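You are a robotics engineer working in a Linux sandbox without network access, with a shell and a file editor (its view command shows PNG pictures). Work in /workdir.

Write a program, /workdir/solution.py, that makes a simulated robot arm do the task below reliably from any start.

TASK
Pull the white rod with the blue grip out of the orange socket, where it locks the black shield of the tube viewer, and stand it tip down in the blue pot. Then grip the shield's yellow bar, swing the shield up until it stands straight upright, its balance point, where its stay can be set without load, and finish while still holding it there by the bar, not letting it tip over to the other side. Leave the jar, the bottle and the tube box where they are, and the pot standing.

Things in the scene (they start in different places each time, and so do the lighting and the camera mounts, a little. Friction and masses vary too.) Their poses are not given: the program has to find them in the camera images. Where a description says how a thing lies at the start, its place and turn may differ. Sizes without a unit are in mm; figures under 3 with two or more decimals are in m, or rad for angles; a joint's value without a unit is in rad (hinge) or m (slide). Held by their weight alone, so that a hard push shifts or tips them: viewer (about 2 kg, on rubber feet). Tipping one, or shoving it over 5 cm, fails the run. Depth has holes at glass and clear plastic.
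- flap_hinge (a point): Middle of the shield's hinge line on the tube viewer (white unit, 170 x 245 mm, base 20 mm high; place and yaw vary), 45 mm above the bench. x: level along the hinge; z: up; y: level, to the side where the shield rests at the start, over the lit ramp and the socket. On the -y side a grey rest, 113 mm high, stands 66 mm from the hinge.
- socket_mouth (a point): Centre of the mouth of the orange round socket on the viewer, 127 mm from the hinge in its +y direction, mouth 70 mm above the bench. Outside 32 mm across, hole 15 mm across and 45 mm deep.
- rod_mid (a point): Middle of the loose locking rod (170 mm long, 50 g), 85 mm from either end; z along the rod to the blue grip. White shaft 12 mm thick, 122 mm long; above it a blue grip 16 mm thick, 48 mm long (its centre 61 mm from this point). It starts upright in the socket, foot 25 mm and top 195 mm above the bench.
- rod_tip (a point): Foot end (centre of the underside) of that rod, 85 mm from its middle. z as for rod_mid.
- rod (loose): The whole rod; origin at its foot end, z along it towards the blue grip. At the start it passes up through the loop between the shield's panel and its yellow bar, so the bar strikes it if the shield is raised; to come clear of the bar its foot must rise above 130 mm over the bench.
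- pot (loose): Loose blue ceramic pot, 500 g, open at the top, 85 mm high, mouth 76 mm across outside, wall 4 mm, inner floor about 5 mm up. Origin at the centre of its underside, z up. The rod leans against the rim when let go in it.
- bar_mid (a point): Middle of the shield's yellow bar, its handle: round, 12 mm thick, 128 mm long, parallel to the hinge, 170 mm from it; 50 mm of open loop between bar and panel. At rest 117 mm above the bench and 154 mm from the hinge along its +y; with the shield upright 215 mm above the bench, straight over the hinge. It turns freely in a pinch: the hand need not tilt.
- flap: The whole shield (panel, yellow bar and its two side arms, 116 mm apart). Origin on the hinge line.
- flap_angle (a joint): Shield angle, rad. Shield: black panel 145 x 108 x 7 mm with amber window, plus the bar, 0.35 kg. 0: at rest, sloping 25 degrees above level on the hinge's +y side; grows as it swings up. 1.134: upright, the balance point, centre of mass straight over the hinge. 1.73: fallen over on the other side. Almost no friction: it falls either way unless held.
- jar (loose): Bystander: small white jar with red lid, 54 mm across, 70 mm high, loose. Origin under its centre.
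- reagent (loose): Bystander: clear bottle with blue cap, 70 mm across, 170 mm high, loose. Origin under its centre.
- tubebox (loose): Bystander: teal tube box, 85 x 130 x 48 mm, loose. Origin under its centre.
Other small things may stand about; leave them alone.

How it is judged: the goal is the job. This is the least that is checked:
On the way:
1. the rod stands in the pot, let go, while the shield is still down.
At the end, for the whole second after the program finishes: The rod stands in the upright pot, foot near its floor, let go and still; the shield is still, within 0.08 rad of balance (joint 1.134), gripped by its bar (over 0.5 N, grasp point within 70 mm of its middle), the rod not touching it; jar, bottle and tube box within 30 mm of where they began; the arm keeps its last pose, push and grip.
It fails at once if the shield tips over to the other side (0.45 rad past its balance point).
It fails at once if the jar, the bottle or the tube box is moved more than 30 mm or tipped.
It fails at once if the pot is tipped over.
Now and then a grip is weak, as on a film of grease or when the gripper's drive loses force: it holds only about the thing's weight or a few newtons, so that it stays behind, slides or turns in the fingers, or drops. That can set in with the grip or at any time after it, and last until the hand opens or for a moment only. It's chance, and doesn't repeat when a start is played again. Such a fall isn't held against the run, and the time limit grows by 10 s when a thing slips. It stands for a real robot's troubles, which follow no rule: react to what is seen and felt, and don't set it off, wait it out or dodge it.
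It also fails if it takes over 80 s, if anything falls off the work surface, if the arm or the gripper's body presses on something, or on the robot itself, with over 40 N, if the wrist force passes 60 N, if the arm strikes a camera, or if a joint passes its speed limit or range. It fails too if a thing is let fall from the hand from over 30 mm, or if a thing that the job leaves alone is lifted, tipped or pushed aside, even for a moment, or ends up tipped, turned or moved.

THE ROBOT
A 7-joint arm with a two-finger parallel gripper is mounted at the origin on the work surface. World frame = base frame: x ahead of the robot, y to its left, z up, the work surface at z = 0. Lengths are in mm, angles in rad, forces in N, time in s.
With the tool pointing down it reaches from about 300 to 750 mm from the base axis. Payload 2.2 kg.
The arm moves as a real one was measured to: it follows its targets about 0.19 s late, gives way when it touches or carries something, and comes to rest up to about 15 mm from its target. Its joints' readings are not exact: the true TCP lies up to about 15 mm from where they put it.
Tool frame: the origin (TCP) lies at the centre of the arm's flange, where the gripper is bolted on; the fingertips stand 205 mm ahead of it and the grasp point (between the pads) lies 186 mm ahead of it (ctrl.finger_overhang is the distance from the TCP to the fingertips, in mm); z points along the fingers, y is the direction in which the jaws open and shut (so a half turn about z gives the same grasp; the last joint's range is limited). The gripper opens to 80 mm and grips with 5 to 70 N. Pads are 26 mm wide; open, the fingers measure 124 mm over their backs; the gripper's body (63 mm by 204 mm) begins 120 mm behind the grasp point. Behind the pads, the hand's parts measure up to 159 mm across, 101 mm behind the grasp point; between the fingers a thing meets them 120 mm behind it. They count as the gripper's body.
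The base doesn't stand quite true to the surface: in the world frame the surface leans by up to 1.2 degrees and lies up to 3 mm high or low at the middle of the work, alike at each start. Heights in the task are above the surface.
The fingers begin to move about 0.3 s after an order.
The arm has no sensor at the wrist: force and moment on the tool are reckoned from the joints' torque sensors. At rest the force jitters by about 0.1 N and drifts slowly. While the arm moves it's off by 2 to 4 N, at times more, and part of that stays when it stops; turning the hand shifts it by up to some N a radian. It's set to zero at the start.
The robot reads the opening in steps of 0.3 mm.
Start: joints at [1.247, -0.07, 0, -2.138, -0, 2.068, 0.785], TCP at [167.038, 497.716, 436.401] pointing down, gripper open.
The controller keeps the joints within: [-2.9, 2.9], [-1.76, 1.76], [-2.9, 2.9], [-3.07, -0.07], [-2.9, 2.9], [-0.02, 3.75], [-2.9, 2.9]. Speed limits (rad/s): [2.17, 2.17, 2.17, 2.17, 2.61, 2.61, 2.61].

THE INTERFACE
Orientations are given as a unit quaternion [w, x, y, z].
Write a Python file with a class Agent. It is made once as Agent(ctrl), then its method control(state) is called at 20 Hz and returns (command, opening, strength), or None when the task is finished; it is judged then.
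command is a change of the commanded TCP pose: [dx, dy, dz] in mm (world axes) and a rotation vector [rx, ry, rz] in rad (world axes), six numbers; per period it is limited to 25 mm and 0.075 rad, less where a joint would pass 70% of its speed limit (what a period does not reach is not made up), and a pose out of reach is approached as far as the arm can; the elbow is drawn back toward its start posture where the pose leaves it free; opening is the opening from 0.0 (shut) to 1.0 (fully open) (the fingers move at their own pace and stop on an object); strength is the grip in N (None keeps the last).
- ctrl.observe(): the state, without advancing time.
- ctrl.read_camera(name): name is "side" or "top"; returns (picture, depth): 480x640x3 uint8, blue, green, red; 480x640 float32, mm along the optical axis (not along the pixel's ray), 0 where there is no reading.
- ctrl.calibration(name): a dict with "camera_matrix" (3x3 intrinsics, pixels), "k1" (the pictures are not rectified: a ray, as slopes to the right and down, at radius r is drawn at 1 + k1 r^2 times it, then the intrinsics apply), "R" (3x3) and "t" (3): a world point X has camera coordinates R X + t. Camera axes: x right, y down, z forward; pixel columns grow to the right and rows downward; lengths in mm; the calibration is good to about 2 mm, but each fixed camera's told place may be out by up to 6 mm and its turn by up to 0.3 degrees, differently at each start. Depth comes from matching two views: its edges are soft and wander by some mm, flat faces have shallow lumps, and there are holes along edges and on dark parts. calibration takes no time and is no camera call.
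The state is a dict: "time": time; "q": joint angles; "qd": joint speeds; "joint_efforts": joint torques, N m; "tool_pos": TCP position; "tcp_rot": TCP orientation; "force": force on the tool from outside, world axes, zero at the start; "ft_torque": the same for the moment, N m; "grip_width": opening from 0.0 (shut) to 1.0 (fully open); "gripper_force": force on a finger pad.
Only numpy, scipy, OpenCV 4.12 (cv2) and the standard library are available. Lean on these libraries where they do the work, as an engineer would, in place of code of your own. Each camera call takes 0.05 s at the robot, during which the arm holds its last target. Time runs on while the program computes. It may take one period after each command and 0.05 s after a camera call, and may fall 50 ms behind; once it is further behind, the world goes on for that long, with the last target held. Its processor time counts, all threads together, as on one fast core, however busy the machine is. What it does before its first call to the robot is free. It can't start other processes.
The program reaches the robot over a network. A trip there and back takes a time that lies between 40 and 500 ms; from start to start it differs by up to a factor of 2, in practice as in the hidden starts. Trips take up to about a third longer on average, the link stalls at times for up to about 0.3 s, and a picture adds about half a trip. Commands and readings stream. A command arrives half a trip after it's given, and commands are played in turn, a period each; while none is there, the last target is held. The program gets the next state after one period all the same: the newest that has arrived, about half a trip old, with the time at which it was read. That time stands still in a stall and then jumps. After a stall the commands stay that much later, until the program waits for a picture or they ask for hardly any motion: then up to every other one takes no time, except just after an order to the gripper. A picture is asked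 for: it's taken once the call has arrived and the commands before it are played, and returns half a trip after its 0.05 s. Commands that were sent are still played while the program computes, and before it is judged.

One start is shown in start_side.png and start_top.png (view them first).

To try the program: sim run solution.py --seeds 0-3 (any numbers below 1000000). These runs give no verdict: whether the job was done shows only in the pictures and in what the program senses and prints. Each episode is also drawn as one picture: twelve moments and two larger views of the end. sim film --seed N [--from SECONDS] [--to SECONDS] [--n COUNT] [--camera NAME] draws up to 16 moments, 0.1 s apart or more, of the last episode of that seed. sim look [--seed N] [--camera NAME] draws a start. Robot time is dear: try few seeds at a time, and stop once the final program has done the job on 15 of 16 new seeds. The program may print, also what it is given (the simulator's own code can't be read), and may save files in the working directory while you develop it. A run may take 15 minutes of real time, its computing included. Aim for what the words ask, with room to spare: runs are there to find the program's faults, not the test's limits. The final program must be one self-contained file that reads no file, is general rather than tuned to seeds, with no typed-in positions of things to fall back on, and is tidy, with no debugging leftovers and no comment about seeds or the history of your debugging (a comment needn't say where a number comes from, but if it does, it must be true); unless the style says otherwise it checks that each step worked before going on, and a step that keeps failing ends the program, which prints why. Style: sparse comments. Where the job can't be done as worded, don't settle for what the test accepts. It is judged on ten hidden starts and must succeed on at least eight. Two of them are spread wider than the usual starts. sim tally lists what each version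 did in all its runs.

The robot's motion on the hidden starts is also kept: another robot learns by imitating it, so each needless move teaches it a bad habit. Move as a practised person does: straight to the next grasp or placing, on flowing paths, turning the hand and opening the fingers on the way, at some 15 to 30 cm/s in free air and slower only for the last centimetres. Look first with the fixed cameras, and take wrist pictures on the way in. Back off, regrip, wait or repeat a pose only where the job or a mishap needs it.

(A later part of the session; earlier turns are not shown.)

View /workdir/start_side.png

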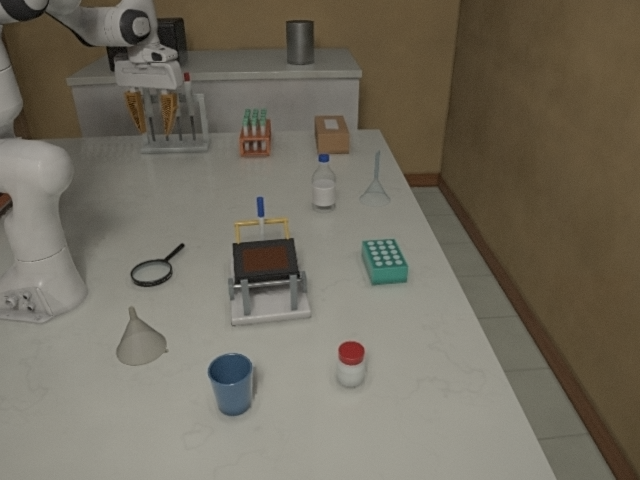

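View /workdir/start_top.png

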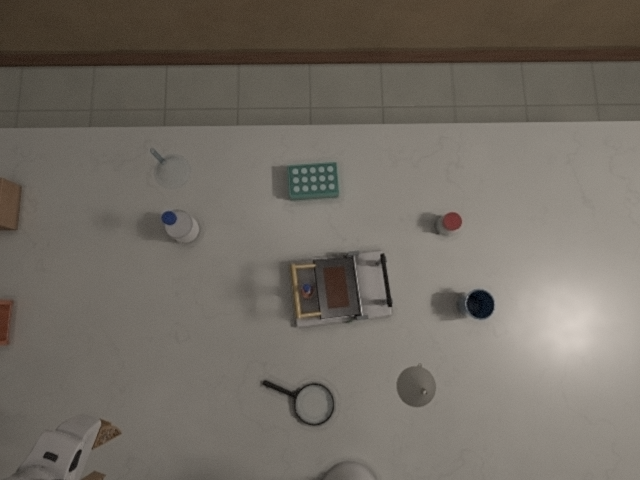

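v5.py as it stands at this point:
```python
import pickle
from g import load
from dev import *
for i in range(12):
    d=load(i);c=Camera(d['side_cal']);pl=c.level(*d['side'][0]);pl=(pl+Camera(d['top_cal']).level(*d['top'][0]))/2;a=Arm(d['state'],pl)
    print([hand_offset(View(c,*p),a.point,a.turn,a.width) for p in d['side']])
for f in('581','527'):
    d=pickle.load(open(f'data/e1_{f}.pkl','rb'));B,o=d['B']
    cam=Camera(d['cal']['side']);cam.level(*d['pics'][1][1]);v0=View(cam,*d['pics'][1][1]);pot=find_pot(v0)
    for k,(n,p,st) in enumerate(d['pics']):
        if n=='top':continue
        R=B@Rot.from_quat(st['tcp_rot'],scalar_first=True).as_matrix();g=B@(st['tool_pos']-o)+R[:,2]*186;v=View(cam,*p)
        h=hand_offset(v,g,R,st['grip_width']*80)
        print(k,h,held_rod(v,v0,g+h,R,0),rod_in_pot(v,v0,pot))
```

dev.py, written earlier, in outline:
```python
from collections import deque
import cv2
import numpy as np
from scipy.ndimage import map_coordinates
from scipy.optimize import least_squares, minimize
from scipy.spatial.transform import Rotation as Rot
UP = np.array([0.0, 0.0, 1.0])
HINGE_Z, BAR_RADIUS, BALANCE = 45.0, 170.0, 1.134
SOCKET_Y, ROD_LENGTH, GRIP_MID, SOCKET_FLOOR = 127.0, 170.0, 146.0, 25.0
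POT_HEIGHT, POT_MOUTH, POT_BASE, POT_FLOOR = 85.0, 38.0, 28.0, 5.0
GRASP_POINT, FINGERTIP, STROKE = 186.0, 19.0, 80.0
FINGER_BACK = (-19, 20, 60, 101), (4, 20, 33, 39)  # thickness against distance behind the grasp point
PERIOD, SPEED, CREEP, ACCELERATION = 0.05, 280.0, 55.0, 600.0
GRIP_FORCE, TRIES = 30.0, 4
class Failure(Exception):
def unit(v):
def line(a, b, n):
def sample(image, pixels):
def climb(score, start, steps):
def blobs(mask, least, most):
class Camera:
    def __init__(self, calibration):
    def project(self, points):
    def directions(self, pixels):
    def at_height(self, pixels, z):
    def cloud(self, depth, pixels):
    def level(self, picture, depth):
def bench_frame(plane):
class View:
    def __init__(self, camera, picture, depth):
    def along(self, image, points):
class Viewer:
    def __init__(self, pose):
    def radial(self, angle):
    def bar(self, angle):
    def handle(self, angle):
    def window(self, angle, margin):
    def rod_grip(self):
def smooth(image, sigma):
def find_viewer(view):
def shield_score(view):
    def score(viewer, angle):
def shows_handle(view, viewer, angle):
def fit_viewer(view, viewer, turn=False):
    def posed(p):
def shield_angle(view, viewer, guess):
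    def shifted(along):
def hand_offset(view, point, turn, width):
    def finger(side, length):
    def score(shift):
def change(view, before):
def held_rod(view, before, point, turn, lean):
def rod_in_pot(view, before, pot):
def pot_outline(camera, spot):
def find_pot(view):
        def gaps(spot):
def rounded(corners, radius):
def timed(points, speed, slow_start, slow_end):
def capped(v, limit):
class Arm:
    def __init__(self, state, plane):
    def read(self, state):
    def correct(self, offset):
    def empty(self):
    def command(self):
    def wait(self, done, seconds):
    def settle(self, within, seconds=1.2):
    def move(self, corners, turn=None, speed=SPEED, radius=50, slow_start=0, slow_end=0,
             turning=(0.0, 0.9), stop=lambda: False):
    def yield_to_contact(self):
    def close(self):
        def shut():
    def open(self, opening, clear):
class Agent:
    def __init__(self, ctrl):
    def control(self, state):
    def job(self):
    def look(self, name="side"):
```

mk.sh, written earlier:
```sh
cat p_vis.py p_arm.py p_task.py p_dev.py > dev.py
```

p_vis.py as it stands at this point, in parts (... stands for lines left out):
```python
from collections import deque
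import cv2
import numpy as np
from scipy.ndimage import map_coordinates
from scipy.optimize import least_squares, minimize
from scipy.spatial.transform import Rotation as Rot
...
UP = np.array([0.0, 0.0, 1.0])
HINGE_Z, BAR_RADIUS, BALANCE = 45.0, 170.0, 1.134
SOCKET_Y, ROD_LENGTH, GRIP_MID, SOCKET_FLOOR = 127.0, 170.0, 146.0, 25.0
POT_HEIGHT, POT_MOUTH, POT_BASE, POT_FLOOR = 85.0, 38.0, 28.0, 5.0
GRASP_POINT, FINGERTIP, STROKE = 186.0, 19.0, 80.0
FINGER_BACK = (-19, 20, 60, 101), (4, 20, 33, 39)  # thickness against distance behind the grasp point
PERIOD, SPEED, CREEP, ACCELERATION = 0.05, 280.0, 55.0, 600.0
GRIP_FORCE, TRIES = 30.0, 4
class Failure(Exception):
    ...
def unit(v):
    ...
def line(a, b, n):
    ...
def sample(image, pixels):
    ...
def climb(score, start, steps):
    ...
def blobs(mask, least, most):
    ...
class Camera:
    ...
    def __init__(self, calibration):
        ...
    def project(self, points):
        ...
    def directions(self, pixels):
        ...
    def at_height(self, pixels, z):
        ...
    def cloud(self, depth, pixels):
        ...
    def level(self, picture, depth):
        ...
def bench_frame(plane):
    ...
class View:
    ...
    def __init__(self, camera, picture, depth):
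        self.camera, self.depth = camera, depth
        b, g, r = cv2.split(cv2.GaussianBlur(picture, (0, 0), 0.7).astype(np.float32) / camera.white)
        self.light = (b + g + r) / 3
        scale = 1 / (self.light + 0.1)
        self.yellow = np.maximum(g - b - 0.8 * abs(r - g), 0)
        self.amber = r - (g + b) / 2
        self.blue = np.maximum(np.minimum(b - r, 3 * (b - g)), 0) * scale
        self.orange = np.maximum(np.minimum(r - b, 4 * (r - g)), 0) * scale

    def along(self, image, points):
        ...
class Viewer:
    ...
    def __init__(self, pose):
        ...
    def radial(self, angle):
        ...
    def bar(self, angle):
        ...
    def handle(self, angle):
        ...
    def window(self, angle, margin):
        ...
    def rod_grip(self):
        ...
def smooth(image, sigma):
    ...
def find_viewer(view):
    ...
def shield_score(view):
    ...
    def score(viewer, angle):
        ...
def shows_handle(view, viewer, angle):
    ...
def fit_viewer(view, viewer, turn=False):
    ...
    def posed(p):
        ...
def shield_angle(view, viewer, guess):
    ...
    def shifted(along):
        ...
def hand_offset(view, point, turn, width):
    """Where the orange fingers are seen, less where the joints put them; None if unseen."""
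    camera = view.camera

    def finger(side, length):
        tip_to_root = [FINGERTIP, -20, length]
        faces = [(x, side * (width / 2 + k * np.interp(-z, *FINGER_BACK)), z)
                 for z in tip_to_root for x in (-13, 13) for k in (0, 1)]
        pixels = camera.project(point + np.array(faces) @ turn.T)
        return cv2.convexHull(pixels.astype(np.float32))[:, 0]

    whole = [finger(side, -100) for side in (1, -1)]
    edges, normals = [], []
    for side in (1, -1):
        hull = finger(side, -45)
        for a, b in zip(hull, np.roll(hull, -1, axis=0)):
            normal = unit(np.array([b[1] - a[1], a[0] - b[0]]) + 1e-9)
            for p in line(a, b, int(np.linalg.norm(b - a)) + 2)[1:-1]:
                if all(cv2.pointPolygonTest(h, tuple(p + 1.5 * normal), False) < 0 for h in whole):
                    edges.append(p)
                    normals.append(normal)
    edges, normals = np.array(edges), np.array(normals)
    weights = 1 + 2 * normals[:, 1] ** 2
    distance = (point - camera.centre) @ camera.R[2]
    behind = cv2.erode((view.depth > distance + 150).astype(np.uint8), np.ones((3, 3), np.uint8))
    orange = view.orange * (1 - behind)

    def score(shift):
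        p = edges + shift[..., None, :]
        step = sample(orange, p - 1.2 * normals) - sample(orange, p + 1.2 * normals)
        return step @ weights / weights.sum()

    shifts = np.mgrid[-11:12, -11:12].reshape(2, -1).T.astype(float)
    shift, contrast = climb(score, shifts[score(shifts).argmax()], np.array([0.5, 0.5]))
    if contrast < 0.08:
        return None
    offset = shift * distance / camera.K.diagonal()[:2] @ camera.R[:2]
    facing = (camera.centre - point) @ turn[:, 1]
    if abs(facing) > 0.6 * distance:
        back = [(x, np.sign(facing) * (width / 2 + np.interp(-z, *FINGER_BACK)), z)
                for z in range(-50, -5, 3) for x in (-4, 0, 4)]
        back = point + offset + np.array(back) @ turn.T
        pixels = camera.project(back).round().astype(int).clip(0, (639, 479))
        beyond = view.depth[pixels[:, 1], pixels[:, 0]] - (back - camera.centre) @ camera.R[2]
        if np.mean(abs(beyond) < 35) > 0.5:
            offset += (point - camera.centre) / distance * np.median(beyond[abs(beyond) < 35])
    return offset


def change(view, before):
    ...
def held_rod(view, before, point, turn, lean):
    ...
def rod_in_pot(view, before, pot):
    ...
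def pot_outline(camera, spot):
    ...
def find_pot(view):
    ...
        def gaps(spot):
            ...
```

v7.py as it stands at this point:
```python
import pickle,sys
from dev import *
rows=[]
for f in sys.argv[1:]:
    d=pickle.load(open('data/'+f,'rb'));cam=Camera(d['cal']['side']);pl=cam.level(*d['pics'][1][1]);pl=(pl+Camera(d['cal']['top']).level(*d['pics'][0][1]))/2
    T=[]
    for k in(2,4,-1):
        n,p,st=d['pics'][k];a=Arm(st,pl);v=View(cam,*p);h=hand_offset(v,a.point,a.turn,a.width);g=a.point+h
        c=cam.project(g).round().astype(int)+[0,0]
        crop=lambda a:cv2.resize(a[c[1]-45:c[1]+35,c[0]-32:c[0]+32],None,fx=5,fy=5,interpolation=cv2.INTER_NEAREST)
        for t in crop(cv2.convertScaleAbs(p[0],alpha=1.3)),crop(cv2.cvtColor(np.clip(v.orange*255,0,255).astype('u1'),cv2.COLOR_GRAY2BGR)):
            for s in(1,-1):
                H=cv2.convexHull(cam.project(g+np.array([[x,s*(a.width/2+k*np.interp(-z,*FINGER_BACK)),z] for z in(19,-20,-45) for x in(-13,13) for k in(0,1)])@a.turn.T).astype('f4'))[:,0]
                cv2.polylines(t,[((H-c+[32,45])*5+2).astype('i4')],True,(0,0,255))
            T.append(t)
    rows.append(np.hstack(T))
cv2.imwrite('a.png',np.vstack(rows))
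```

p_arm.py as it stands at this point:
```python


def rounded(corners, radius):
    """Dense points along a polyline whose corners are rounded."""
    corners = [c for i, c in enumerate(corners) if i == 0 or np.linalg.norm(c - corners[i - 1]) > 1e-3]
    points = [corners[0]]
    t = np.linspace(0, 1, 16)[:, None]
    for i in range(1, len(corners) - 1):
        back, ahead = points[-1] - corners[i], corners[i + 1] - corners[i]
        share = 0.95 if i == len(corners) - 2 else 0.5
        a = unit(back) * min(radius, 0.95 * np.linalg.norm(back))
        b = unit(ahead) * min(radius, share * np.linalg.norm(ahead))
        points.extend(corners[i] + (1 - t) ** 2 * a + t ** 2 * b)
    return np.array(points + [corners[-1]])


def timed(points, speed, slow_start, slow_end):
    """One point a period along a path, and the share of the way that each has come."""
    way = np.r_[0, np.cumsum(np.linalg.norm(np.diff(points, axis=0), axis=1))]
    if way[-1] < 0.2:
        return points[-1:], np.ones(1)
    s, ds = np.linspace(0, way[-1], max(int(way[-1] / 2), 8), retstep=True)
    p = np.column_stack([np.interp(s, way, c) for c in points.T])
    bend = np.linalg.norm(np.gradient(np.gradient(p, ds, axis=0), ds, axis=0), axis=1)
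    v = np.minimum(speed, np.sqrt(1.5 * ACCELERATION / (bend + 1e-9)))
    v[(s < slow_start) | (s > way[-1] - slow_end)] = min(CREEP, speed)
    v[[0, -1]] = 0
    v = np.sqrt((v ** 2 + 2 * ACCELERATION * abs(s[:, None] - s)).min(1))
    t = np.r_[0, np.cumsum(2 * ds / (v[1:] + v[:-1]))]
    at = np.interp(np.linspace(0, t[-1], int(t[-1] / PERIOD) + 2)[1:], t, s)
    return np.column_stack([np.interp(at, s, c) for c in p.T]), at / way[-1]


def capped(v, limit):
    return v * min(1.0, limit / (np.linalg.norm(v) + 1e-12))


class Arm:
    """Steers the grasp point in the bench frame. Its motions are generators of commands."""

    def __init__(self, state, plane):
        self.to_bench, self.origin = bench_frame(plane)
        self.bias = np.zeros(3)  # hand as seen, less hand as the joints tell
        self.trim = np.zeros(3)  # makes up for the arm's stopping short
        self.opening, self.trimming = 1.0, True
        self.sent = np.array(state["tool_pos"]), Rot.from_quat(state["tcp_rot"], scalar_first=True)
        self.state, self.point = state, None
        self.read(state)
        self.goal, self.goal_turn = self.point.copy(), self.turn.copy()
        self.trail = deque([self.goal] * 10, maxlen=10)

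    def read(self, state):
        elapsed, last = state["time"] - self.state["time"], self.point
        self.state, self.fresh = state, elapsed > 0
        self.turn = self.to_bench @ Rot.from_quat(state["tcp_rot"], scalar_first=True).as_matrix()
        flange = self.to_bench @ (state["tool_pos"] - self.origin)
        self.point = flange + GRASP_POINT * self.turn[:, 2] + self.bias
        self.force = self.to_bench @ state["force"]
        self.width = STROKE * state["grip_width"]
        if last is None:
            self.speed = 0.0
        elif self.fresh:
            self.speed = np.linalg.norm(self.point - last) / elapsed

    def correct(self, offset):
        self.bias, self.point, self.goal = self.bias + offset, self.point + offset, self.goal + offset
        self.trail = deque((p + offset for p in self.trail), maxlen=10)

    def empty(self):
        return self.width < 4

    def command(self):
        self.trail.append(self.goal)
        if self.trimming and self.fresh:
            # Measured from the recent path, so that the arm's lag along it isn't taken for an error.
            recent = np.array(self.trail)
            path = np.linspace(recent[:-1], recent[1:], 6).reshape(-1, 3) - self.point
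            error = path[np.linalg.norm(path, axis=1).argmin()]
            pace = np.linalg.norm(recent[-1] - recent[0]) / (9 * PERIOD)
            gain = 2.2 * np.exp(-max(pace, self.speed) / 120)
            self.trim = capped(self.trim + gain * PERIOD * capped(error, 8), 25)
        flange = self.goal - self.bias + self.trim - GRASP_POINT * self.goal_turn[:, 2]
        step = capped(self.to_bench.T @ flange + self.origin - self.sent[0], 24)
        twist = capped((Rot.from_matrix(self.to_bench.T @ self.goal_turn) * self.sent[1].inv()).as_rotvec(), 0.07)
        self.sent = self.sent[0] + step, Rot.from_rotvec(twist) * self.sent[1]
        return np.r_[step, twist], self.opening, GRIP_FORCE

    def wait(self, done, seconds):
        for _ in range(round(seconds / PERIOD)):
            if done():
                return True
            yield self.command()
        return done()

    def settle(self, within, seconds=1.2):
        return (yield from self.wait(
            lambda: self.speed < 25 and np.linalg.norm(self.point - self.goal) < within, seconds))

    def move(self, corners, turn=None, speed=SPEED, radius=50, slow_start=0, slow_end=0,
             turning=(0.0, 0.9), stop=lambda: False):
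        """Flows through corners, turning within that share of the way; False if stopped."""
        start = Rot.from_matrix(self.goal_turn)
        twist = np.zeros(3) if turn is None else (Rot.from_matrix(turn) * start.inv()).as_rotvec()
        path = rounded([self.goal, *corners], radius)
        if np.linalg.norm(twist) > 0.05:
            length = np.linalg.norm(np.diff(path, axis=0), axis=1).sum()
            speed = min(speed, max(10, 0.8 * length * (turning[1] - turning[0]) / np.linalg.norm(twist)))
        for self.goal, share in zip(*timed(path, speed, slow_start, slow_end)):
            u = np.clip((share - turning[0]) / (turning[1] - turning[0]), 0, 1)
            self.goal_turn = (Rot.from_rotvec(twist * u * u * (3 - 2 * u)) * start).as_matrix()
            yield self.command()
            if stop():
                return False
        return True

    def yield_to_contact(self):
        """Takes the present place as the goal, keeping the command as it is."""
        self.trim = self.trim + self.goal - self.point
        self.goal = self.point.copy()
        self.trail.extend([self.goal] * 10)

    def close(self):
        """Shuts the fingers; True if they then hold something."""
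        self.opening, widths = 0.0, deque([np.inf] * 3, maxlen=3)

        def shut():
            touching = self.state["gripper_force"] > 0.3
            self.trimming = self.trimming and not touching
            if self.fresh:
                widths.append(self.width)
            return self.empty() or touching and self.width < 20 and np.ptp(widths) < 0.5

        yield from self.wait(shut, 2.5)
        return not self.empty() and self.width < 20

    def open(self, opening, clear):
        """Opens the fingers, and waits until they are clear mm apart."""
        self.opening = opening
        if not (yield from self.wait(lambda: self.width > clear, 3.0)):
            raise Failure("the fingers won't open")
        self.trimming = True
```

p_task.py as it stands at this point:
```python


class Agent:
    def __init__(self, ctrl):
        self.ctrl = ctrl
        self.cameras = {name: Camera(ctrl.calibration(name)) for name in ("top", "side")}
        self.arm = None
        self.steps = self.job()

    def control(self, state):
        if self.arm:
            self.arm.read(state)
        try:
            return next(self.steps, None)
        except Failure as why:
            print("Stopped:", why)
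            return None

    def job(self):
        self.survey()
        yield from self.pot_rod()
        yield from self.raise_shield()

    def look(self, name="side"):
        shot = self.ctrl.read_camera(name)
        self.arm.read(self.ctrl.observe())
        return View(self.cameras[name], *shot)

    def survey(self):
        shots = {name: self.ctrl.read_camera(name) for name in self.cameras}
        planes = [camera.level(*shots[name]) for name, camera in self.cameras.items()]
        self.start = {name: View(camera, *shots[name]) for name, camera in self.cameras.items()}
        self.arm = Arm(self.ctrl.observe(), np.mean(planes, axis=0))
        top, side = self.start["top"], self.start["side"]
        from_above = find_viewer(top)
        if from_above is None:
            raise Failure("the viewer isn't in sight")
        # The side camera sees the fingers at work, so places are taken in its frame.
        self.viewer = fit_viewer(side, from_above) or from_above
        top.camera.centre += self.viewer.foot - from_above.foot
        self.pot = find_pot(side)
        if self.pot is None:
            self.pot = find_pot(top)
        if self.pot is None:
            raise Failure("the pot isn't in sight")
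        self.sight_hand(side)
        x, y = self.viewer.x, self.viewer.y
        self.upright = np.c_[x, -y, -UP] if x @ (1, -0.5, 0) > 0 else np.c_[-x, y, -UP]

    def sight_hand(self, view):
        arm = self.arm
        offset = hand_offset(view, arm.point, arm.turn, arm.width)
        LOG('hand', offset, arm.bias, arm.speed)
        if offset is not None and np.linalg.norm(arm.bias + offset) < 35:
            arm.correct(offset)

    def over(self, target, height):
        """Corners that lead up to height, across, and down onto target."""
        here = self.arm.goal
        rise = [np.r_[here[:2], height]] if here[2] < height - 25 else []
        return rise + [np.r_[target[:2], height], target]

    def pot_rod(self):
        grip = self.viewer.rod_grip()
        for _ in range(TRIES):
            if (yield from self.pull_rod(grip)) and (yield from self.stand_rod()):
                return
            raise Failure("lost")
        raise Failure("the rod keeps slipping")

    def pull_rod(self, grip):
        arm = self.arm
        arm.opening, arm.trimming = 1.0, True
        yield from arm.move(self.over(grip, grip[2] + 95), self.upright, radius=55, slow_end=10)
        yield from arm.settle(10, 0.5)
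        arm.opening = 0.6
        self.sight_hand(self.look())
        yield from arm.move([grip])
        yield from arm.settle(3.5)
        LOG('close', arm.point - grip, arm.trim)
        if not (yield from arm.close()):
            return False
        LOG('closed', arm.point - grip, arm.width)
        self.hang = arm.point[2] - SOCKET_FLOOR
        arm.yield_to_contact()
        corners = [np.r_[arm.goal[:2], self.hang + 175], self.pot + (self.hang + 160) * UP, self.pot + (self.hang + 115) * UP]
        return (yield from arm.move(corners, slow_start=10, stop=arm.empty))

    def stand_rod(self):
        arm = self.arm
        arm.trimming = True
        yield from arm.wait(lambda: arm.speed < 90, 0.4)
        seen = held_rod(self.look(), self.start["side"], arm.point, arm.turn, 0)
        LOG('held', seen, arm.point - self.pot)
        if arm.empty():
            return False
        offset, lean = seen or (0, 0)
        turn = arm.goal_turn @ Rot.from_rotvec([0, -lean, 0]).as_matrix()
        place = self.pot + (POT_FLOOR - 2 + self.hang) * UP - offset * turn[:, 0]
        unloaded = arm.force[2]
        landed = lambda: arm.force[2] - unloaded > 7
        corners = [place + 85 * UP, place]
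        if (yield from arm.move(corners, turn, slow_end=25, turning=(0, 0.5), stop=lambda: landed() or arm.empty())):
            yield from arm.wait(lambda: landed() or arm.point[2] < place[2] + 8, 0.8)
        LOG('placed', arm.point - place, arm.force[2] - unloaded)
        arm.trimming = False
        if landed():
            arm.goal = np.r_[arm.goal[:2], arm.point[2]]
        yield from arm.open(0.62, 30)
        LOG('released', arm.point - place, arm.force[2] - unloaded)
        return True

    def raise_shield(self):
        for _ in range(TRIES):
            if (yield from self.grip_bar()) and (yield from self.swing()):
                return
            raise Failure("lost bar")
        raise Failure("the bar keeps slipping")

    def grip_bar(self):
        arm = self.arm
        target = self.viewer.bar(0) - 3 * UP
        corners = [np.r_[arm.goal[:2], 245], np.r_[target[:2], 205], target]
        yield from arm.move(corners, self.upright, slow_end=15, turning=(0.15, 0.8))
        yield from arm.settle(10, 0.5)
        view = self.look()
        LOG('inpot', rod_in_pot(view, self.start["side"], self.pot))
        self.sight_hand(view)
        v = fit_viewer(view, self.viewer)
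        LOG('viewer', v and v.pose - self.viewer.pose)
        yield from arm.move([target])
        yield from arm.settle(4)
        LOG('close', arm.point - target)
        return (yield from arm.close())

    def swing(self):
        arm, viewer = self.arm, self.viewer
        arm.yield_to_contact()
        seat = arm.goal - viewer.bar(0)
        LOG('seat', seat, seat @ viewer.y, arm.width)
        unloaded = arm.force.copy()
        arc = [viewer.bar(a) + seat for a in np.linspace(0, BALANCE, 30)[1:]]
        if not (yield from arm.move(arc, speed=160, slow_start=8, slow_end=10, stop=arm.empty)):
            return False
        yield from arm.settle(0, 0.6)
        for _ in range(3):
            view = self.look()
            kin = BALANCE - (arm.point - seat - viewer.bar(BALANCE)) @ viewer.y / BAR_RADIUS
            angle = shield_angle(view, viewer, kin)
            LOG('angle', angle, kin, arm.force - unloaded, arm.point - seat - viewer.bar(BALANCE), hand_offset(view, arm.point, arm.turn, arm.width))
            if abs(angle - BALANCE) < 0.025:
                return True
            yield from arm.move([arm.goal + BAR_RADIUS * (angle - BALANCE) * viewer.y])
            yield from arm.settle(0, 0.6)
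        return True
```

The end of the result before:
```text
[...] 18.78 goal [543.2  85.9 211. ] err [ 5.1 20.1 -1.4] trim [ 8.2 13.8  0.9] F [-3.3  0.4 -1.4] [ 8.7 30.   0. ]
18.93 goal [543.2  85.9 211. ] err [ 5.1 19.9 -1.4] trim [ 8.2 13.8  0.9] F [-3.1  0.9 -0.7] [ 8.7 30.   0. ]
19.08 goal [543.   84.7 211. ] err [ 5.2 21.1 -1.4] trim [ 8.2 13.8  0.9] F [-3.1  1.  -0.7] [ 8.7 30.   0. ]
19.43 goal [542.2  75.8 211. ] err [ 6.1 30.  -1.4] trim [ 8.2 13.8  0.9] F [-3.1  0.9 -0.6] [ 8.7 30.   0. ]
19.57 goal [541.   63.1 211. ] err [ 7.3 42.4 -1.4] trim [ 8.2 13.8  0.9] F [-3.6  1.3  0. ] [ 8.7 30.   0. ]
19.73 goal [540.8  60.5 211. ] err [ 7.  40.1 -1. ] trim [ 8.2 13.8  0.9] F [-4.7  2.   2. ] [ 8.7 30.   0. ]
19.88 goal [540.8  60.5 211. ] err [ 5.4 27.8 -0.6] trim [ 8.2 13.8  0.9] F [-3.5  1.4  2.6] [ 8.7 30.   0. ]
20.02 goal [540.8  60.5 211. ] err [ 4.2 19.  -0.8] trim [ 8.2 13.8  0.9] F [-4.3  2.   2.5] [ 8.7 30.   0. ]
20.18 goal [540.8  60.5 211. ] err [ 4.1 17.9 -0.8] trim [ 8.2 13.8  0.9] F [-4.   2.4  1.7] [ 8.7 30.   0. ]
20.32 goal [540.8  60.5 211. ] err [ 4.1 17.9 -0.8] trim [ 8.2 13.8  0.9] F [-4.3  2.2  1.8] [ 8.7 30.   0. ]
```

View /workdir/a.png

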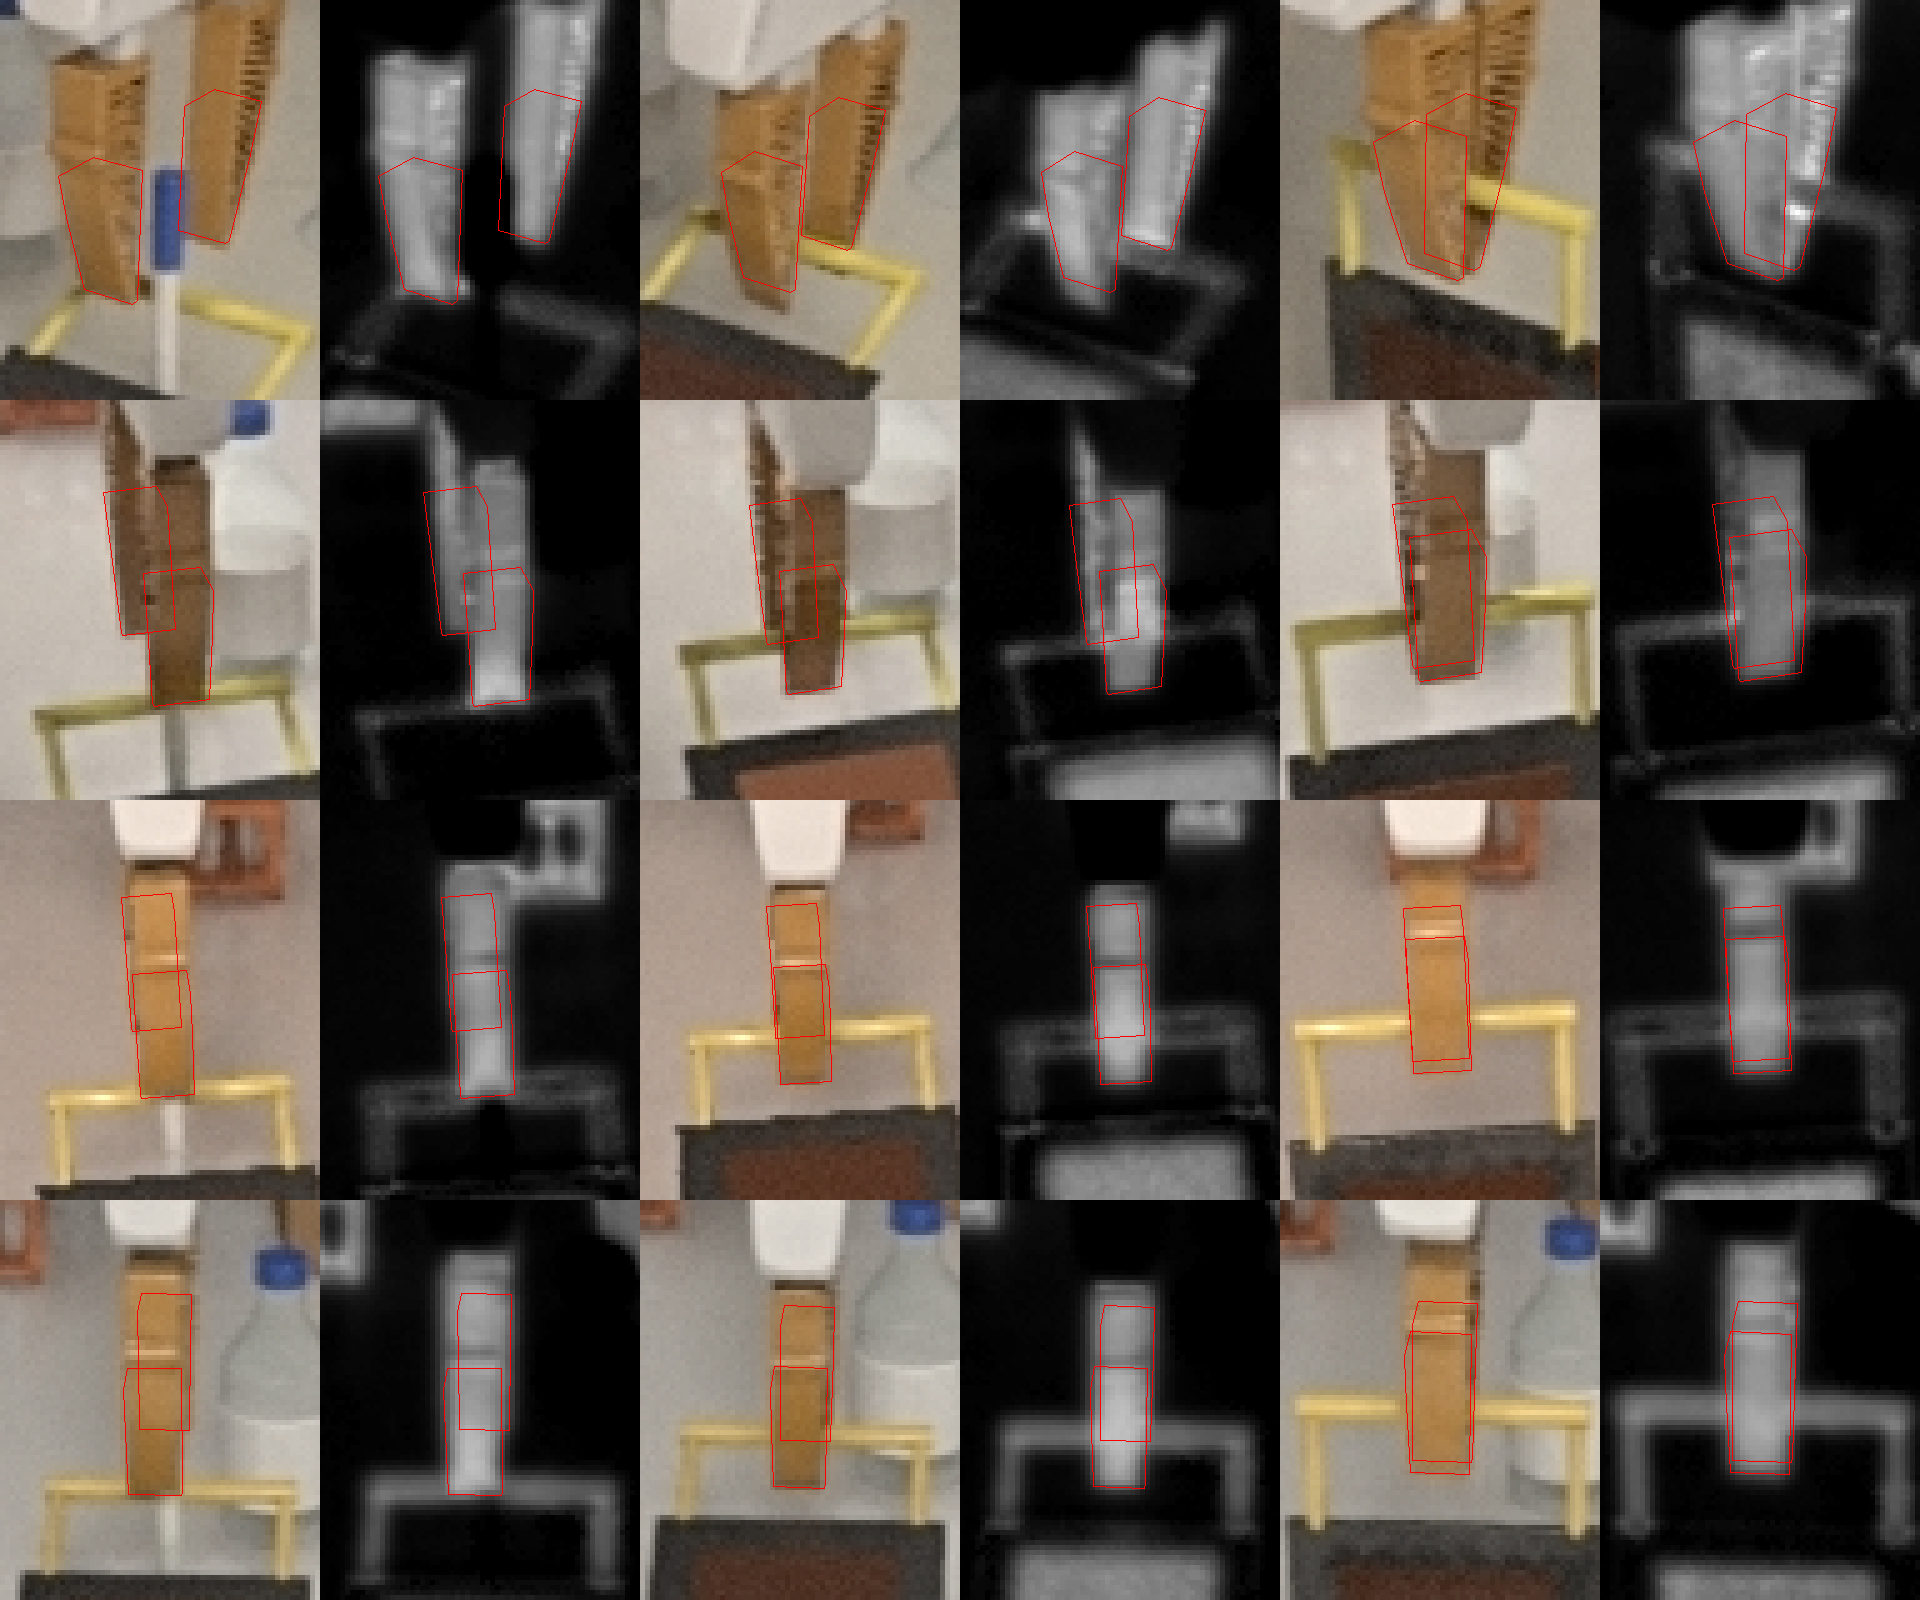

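```bash
cd /workdir; python3 - <<'E'
s=open('p_vis.py').read()
s=s.replace("np.maximum(np.minimum(r - b, 4 * (r - g)), 0) * scale","(np.minimum((r - b) / 2, r - g) * scale).clip(0.03, 0.22)")
s=s.replace("contrast < 0.08","contrast < 0.035")
open('p_vis.py','w').write(s)
E
sh mk.sh; python3 v5.py | tail -18 | cut -c1-30; python3 - <<'E'
import pickle
from dev import *
for f in 'r_574_15.pkl r_534_23.pkl r_453_125.pkl r_543_94.pkl'.split():
    d=pickle.load(open('data/'+f,'rb'));cam=Camera(d['cal']['side']);pl=cam.level(*d['pics'][1][1]);pl=(pl+Camera(d['cal']['top']).level(*d['pics'][0][1]))/2
    o=[]
    for k in(1,2,4,-2,-1):
        n,p,st=d['pics'][k];a=Arm(st,pl);v=View(cam,*p);o.append(hand_offset(v,a.point,a.turn,a.width))
    print(*o)
E
sed -i 's/v.orange\*255/v.orange*1000/' v7.py; python3 v7.py r_574_15.pkl r_534_23.pkl
```

View /workdir/a.png

```text
1 [-6.95 -0.76 -2.21] None Fal
2 [-6.65  6.01 -4.78] None Fal
4 [-7.34  6.18 -4.91] None Fal
5 [-7.94  2.11 -1.99] None Fal
6 [-26.34  -2.41  -7.51] (np.f
7 [-3.25  3.94 -3.19] (np.floa
8 [-5.31  2.15  0.37] (np.floa
9 [-5.81  3.5  -1.15] (np.floa
10 [-7.21  6.4  -5.49] (np.flo
1 [-3.75 -1.75 -3.46] None Fal
2 [-3.42 -4.87 -2.2 ] None Fal
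4 [-2.34 -0.51 -4.99] None Fal
5 [-4.38 -2.99 -2.33] None Fal
6 [ -9.25   0.08 -13.21] (np.f
7 [ -4.56   3.94 -13.77] (np.f
8 [-0.45  2.3  -1.18] (np.floa
9 [-0.07  0.35 -0.37] (np.floa
10 [-3.37  0.7  -4.63] (np.flo
[-6.74 -1.04 -2.68] [-7.81  3.87 -4.45] [-8.77  0.71 -3.04] [-7.19  0.7  -1.26] [-6.83 -2.45  0.75]
[-3.42 -1.66 -3.26] [-3.74  0.89 -6.14] [-4.41 -1.65 -3.  ] [-3.    4.48 -5.23] [-2.86  2.98 -4.49]
[-2.89 -2.05 -3.69] [-4.43  0.01 -5.38] [-3.55 -2.63 -2.76] [-2.98  1.01 -3.01] [-3.01  2.47 -3.3 ]
[-2.19 -1.11 -2.27] [-4.53 13.23 -9.14] [-4.69  5.39 -2.84] [-4.03 10.82 -3.43] [-3.87 10.08 -3.63]
```

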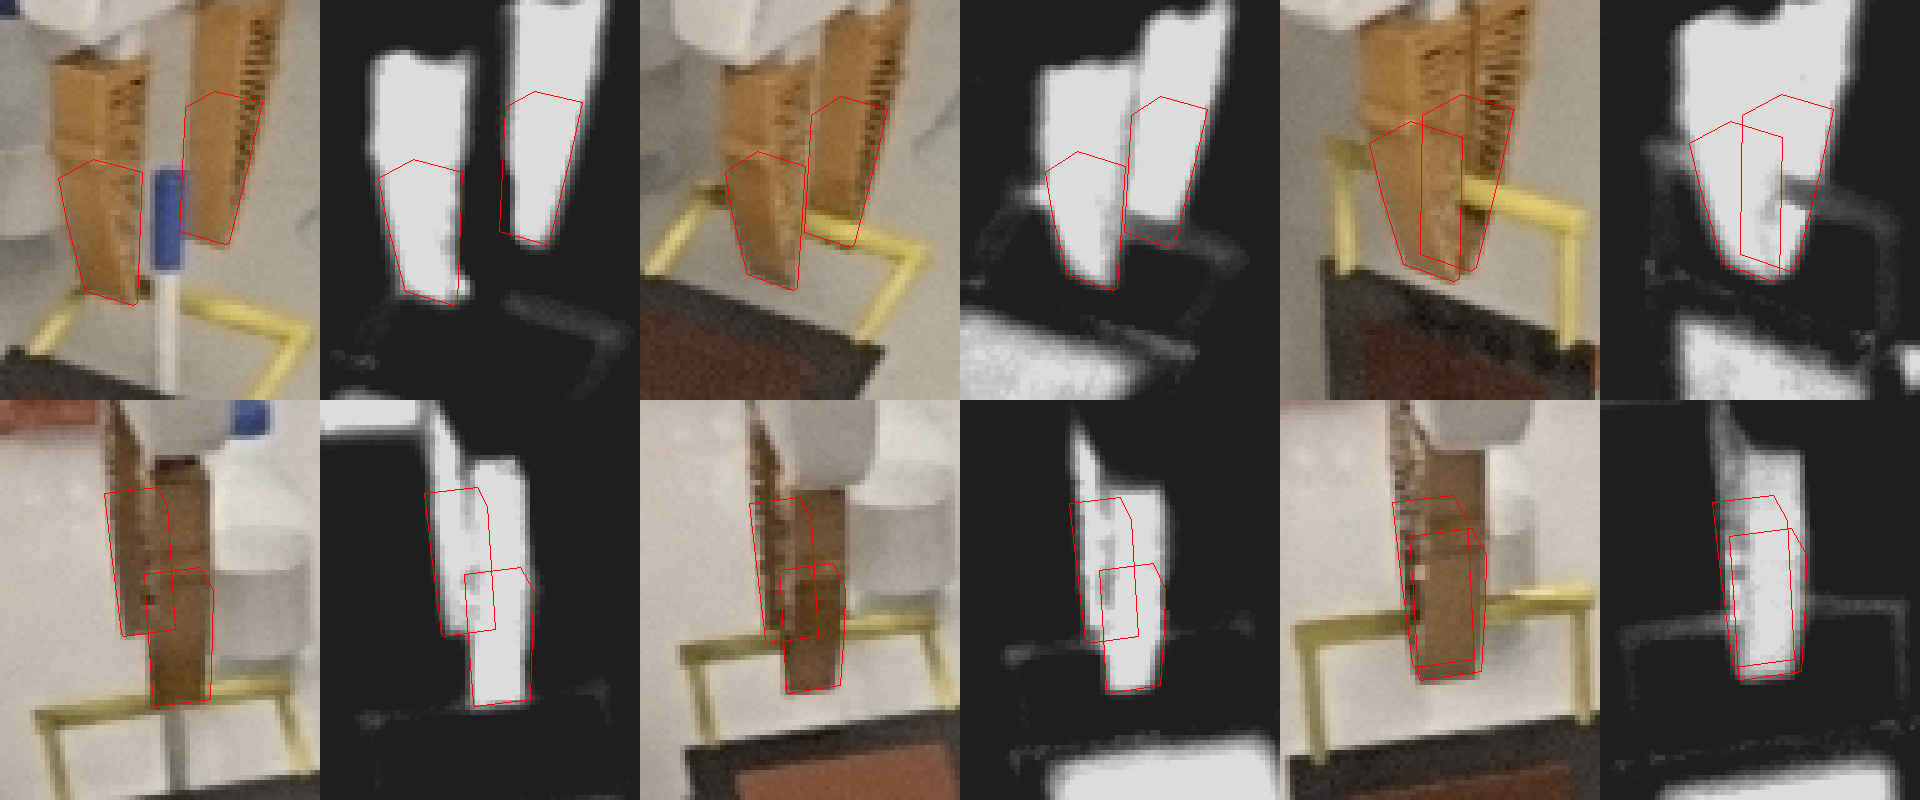

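```bash
cd /workdir; python3 - <<'E'
s=open('p_arm.py').read()
s=s.replace("self.opening, self.trimming = 1.0, True","self.free = np.eye(3)  # projects onto the directions in which nothing holds the hand\n        self.opening = 1.0")
s=s.replace('''        self.trail.append(self.goal)
        if self.trimming and self.fresh:''','''        self.trim[:2] *= np.exp(-np.linalg.norm(self.goal - self.trail[-1]) / 150)
        self.trail.append(self.goal)
        if self.fresh:''')
s=s.replace("gain * PERIOD * capped(error, 8)","gain * PERIOD * self.free @ capped(error, 8)")
a=s.index("    def settle");b=s.index("    def move")
s=s[:a]+'''    def settle(self, within, seconds=1.2):
        """Waits until the hand is slow and within these distances of the goal along its axes."""
        return (yield from self.wait(
            lambda: self.speed < 30 and np.all(abs((self.point - self.goal) @ self.turn) < within), seconds))

'''+s[b:]
a=s.index("    def yield_to");b=s.index("    def close")
s=s[:a]+'''    def stay(self):
        """Takes the present place as the goal, and stops pushing sideways."""
        self.goal = self.point.copy()
        self.trail.extend([self.goal] * 10)
        self.trim[:2] = 0

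'''+s[b:]
s=s.replace("            self.trimming = self.trimming and not touching\n","            if touching:\n                self.free = np.zeros((3, 3))\n")
s=s.replace("        self.trimming = True\n","        self.free = np.eye(3)\n")
open('p_arm.py','w').write(s)
s=open('p_task.py').read()
a=s.index("    def pot_rod")
s=s[:a]+'''    def pot_rod(self):
        grip = self.viewer.rod_grip()
        for _ in range(TRIES):
            if (yield from self.pull_rod(grip)) and (yield from self.stand_rod()):
                return
            LOG('LOST', self.arm.point)
            yield from self.arm.open(1.0, 70)
            self.look(); self.look('top')
            yield from self.arm.move([np.array([250, 400, 330.])])
            yield from self.arm.settle(10)
            self.look(); self.look('top')
            raise Failure("lost")
        raise Failure("the rod keeps slipping")

    def pull_rod(self, grip):
        arm = self.arm
        yield from arm.move(self.over(grip, grip[2] + 95), self.upright, radius=55, slow_end=10)
        yield from arm.settle(10, 0.5)
        arm.opening = 0.55
        self.sight_hand(self.look())
        yield from arm.move([grip])
        yield from arm.settle((4, 6, 7))
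        LOG('close', (arm.point - grip) @ arm.turn, arm.trim)
        if not (yield from arm.close()):
            return False
        LOG('closed', (arm.point - grip) @ arm.turn, arm.width, arm.state['gripper_force'])
        self.hang = arm.point[2] - SOCKET_FLOOR
        arm.stay()
        corners = [np.r_[arm.goal[:2], self.hang + 175], self.pot + (self.hang + 160) * UP, self.pot + (self.hang + 115) * UP]
        return (yield from arm.move(corners, slow_start=10, stop=arm.empty))

    def stand_rod(self):
        arm = self.arm
        arm.free = np.eye(3)
        yield from arm.wait(lambda: arm.speed < 110, 0.4)
        seen = held_rod(self.look(), self.start["side"], arm.point, arm.turn, 0)
        LOG('held', seen and np.array(seen), arm.point - self.pot, arm.width, arm.state['gripper_force'])
        if arm.empty():
            return False
        offset, lean = seen or (0, 0)
        turn = arm.goal_turn @ Rot.from_rotvec([0, -lean, 0]).as_matrix()
        place = self.pot + (POT_FLOOR - 6 + self.hang) * UP - offset * turn[:, 0]
        unloaded = arm.force[2]
        landed = lambda: arm.force[2] - unloaded > 7
        corners = [place + 85 * UP, place]
        if (yield from arm.move(corners, turn, slow_end=25, turning=(0, 0.5), stop=lambda: landed() or arm.empty())):
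            yield from arm.wait(lambda: landed() or arm.point[2] < place[2] + 11, 0.8)
        LOG('placed', arm.point - place, arm.force[2] - unloaded)
        arm.free = np.zeros((3, 3))
        if landed():
            arm.stay()
        yield from arm.open(0.62, 30)
        LOG('released', arm.point - place, arm.force[2] - unloaded)
        return True

    def raise_shield(self):
        for _ in range(TRIES):
            if (yield from self.grip_bar()) and (yield from self.swing()):
                return
            LOG('LOSTBAR', self.arm.point)
            yield from self.arm.open(0.62, 30)
        raise Failure("the bar keeps slipping")

    def grip_bar(self):
        arm = self.arm
        target = self.viewer.bar(0) - 3 * UP
        corners = [np.r_[arm.goal[:2], 245], np.r_[target[:2], 205], target]
        yield from arm.move(corners, self.upright, slow_end=15, turning=(0.15, 0.8))
        yield from arm.settle((12, 6, 9))
        LOG('close', (arm.point - target) @ arm.turn)
        if not (yield from arm.close()):
            return False
        view = self.look()
        LOG('inpot', rod_in_pot(view, self.start["side"], self.pot), arm.width, arm.state['gripper_force'])
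        v = fit_viewer(view, self.viewer)
        LOG('viewer', v and v.pose - self.viewer.pose)
        self.viewer = v or self.viewer
        return True

    def swing(self):
        arm, viewer = self.arm, self.viewer
        arm.stay()
        seat = arm.goal - viewer.bar(0)
        LOG('seat', seat @ arm.turn)
        unloaded = arm.force.copy()
        arc = [viewer.bar(a) + seat for a in np.linspace(0, BALANCE, 30)[1:]]
        if not (yield from arm.move(arc, speed=160, slow_start=8, slow_end=10, stop=arm.empty)):
            return False
        arm.free = np.outer(viewer.y, viewer.y)
        yield from arm.settle((np.inf, 2.5, np.inf), 2)
        for _ in range(3):
            view = self.look()
            kin = BALANCE - (arm.point - seat - viewer.bar(BALANCE)) @ viewer.y / BAR_RADIUS
            angle = shield_angle(view, viewer, kin)
            LOG('angle', angle, kin, arm.force - unloaded, arm.point - seat - viewer.bar(BALANCE))
            if abs(angle - BALANCE) < 0.025:
                return True
            yield from arm.move([arm.point + BAR_RADIUS * (angle - BALANCE) * viewer.y])
            yield from arm.settle((np.inf, 2, np.inf), 2)
        return True
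'''
open('p_task.py','w').write(s)
E
sh mk.sh; sim run dev.py --seeds 4-11 | grep -v drawn
```

```text
seed 4: ran (19.57 s, 0.16 s of it while the program computed)
  peaks (forces smoothed over 0.04 s; joint_speed as a share of its limit): {'wrist_N': 8.04, 'joint_speed': 0.38}
  printed:
    0.40 hand [-10.86  -1.12  -2.38] [0. 0. 0.] 0.0
    3.70 hand [-0.35 -2.43 -2.  ] [-10.86  -1.12  -2.38] 8.774
    3.85 close [-0.64  3.16  4.18] [1.24 3.73 1.08]
    4.95 closed [0.66 4.43 4.22] 13.217 29.944
    8.73 held [9. 0.] [ -0.78   2.69 262.16] 13.217 29.964
    10.03 placed [-1.89 -2.39 10.58] 0.637
    10.68 released [-1.04 -1.51  3.53] 1.858
    14.18 close [-5.86  5.45 -1.99]
    15.38 inpot True 8.696 29.956
    15.38 viewer [-0.15  0.85  0.  ]
    15.38 seat [3.56 7.9  3.29]
    18.23 angle 1.119 1.129 [-0.65  6.19 -1.25] [-0.18  0.79  0.75]
    END 18.02 r_612_167.pkl grip 8.7 30.0
seed 5: ran (19.06 s, 0.15 s of it while the program computed)
  peaks (forces smoothed over 0.04 s; joint_speed as a share of its limit): {'wrist_N': 8.75, 'joint_speed': 0.3}
  printed:
    0.35 hand [-10.85   1.28   0.9 ] [0. 0. 0.] 0.0
    4.10 hand [ 1.21  0.13 -0.83] [-10.85   1.28   0.9 ] 5.281
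    4.20 close [1.18 0.69 2.52] [1.96 2.67 1.35]
    5.35 closed [1.79 1.43 1.9 ] 13.217 29.946
    8.43 held [ 6.   -0.03] [ -4.26  -0.86 261.7 ] 13.217 29.959
    9.83 placed [-1.    1.51  9.65] 1.97
    10.48 released [0.1  2.55 6.08] 1.085
    13.68 close [-1.43  0.83 -5.76]
    14.82 inpot True 8.696 29.961
    14.82 viewer [0.39 0.01 0.  ]
    14.82 seat [0.38 3.6  1.23]
    17.72 angle 1.128 1.139 [ 4.28  5.34 -2.23] [-0.02 -0.93 -0.74]
    END 17.47 r_598_-19.pkl grip 8.7 30.0
seed 6: ran (18.27 s, 0.2 s of it while the program computed)
  peaks (forces smoothed over 0.04 s; joint_speed as a share of its limit): {'wrist_N': 8.97, 'joint_speed': 0.23}
  printed:
    0.33 hand [-2.16 -1.39 -2.71] [0. 0. 0.] 0.0
    3.82 hand [-4.05 -0.56 -1.21] [-2.16 -1.39 -2.71] 4.501
    4.02 close [-3.3   3.54  2.16] [1.54 3.54 1.48]
    5.02 closed [-0.96  0.67  0.32] 13.217 29.957
    8.07 held [9. 0.] [ -4.76  -1.38 260.75] 12.174 30.0
    9.38 placed [-0.72 -0.44 10.53] 8.612
    9.97 released [ 0.29 -1.57 10.61] -0.983
    13.07 close [-1.42  0.38 -4.25]
    14.18 inpot True 6.957 29.988
    14.18 viewer [ 0.09 -0.16  0.  ]
    14.18 seat [0.6  3.15 1.29]
    16.94 angle 1.121 1.136 [ 2.25  6.08 -2.14] [-1.15 -0.08  0.49]
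    END 16.78 r_551_-3.pkl grip 7.0 30.0
seed 7: ran (19.77 s, 0.21 s of it while the program computed)
  peaks (forces smoothed over 0.04 s; joint_speed as a share of its limit): {'wrist_N': 7.53, 'joint_speed': 0.29}
  printed:
    0.41 hand [-12.04  -2.72  -5.92] [0. 0. 0.] 0.0
    4.16 hand [-0.85 -0.88  3.44] [-12.04  -2.72  -5.92] 6.001
    4.35 close [ 1.07  3.08 -2.63] [1.76 3.91 1.93]
    5.41 closed [-1.37  0.02 -0.97] 13.217 29.995
    8.56 held [18.  0.] [ -1.33   3.84 260.35] 13.217 29.997
    9.85 placed [-3.11 -1.92 10.51] 1.953
    10.51 released [-1.52 -1.85  2.21] 2.043
    13.96 close [-5.02  4.48  1.  ]
    15.58 inpot True 8.696 29.967
    15.58 viewer [0.08 0.36 0.  ]
    15.58 seat [4.46 3.48 4.31]
    18.38 angle 1.123 1.139 [ 4.11  5.88 -0.14] [-0.43 -0.84  0.54]
    END 18.18 r_517_53.pkl grip 8.7 30.0
seed 8: ran (18.77 s, 0.13 s of it while the program computed)
  peaks (forces smoothed over 0.04 s; joint_speed as a share of its limit): {'wrist_N': 8.03, 'joint_speed': 0.26}
  printed:
    0.31 hand [-6.58 -0.84 -2.02] [0. 0. 0.] 0.0
    3.75 hand [-2.54  0.12 -1.66] [-6.58 -0.84 -2.02] 3.653
    3.90 close [-1.84  3.38  1.51] [ 1.64  1.35 -1.05]
    4.96 closed [-2.14 -0.41  1.03] 13.217 29.963
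    8.25 held [9. 0.] [ -6.85   0.62 254.16] 13.217 29.964
    9.45 placed [-1.11 -1.4  10.68] 0.362
    10.04 released [ 0.13 -0.13  3.03] -0.661
    13.50 close [-2.15  0.47 -2.04]
    14.62 inpot True 8.696 29.981
    14.62 viewer [ 0.16 -0.06  0.  ]
    14.62 seat [-0.88  1.48  2.42]
    17.45 angle 1.114 1.135 [-2.29  4.11 -2.14] [ 0.71 -0.17 -0.45]
    END 17.27 r_433_29.pkl grip 8.7 30.0
seed 9: ran (16.67 s, 0.13 s of it while the program computed)
  peaks (forces smoothed over 0.04 s; joint_speed as a share of its limit): {'wrist_N': 6.79, 'joint_speed': 0.23}
  printed:
    0.33 hand [-12.65  -0.73  -2.49] [0. 0. 0.] 0.0
    3.46 hand [ 0.42  1.93 -2.16] [-12.65  -0.73  -2.49] 4.795
    3.61 close [0.83 1.29 2.14] [0.78 3.03 1.53]
    4.66 closed [0.82 1.59 2.35] 13.217 29.944
    7.42 held [3.   0.02] [ -1.64   1.39 261.64] 13.217 29.97
    8.77 placed [-1.41 -2.71 10.16] 1.404
    9.37 released [-0.72 -1.59  5.56] 1.497
    12.22 close [-1.07 -0.28 -5.15]
    13.32 inpot True 8.696 29.945
    13.32 viewer [ 0.29 -0.52  0.  ]
    13.32 seat [0.46 3.75 0.8 ]
    15.34 angle 1.118 1.124 [ 1.13  6.62 -2.71] [-0.27  1.67 -1.37]
    END 15.18 r_530_63.pkl grip 8.7 30.0
seed 10: ran (18.81 s, 0.15 s of it while the program computed)
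  peaks (forces smoothed over 0.04 s; joint_speed as a share of its limit): {'wrist_N': 7.98, 'joint_speed': 0.25}
  printed:
    0.40 hand [-6.86  0.66  0.49] [0. 0. 0.] 0.0
    3.99 hand [-2.11  3.93 -3.64] [-6.86  0.66  0.49] 2.436
    4.20 close [-2.06 -1.38  3.3 ] [1.87 2.8  1.03]
    5.25 closed [ 0.38 -0.63  1.23] 13.217 30.0
    8.29 held [ 7.5  -0.01] [ -4.12  -0.79 261.08] 13.217 30.0
    9.70 placed [-1.03 -0.49  9.  ] -3.083
    10.35 released [0.36 0.36 6.7 ] -2.09
    13.49 close [-1.97 -0.08 -4.67]
    14.71 inpot True 8.696 29.991
    14.71 viewer [ 0.03 -0.1   0.  ]
    14.71 seat [-0.21  2.14  2.  ]
    17.47 angle 1.119 1.135 [ 1.14  1.34 -4.63] [-2.18 -0.19 -0.81]
    END 17.25 r_499_-31.pkl grip 8.7 30.0
seed 11: ran (18.55 s, 0.14 s of it while the program computed)
  peaks (forces smoothed over 0.04 s; joint_speed as a share of its limit): {'wrist_N': 9.42, 'joint_speed': 0.28}
  printed:
    0.35 hand [-6.54 -1.14 -2.29] [0. 0. 0.] 0.0
    4.12 hand [-0.82 -0.22  2.49] [-6.54 -1.14 -2.29] 3.607
    4.28 close [ 1.21  2.99 -2.68] [1.77 3.44 2.06]
    5.32 closed [-0.52  0.35 -1.08] 13.217 29.988
    8.35 held [9. 0.] [ -7.64   0.23 254.75] 13.217 29.995
    9.55 placed [-0.52 -0.28 10.48] 1.182
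    10.20 released [0.26 1.54 1.72] 3.591
    13.26 close [-1.82  1.91 -1.36]
    14.39 inpot True 8.696 29.99
    14.39 viewer [0.38 0.64 0.  ]
    14.39 seat [0.47 5.33 4.1 ]
    17.21 angle 1.126 1.136 [ 5.19  3.63 -4.07] [-1.28  0.62 -0.17]
    END 17.03 r_469_17.pkl grip 8.7 30.0
8 run
```

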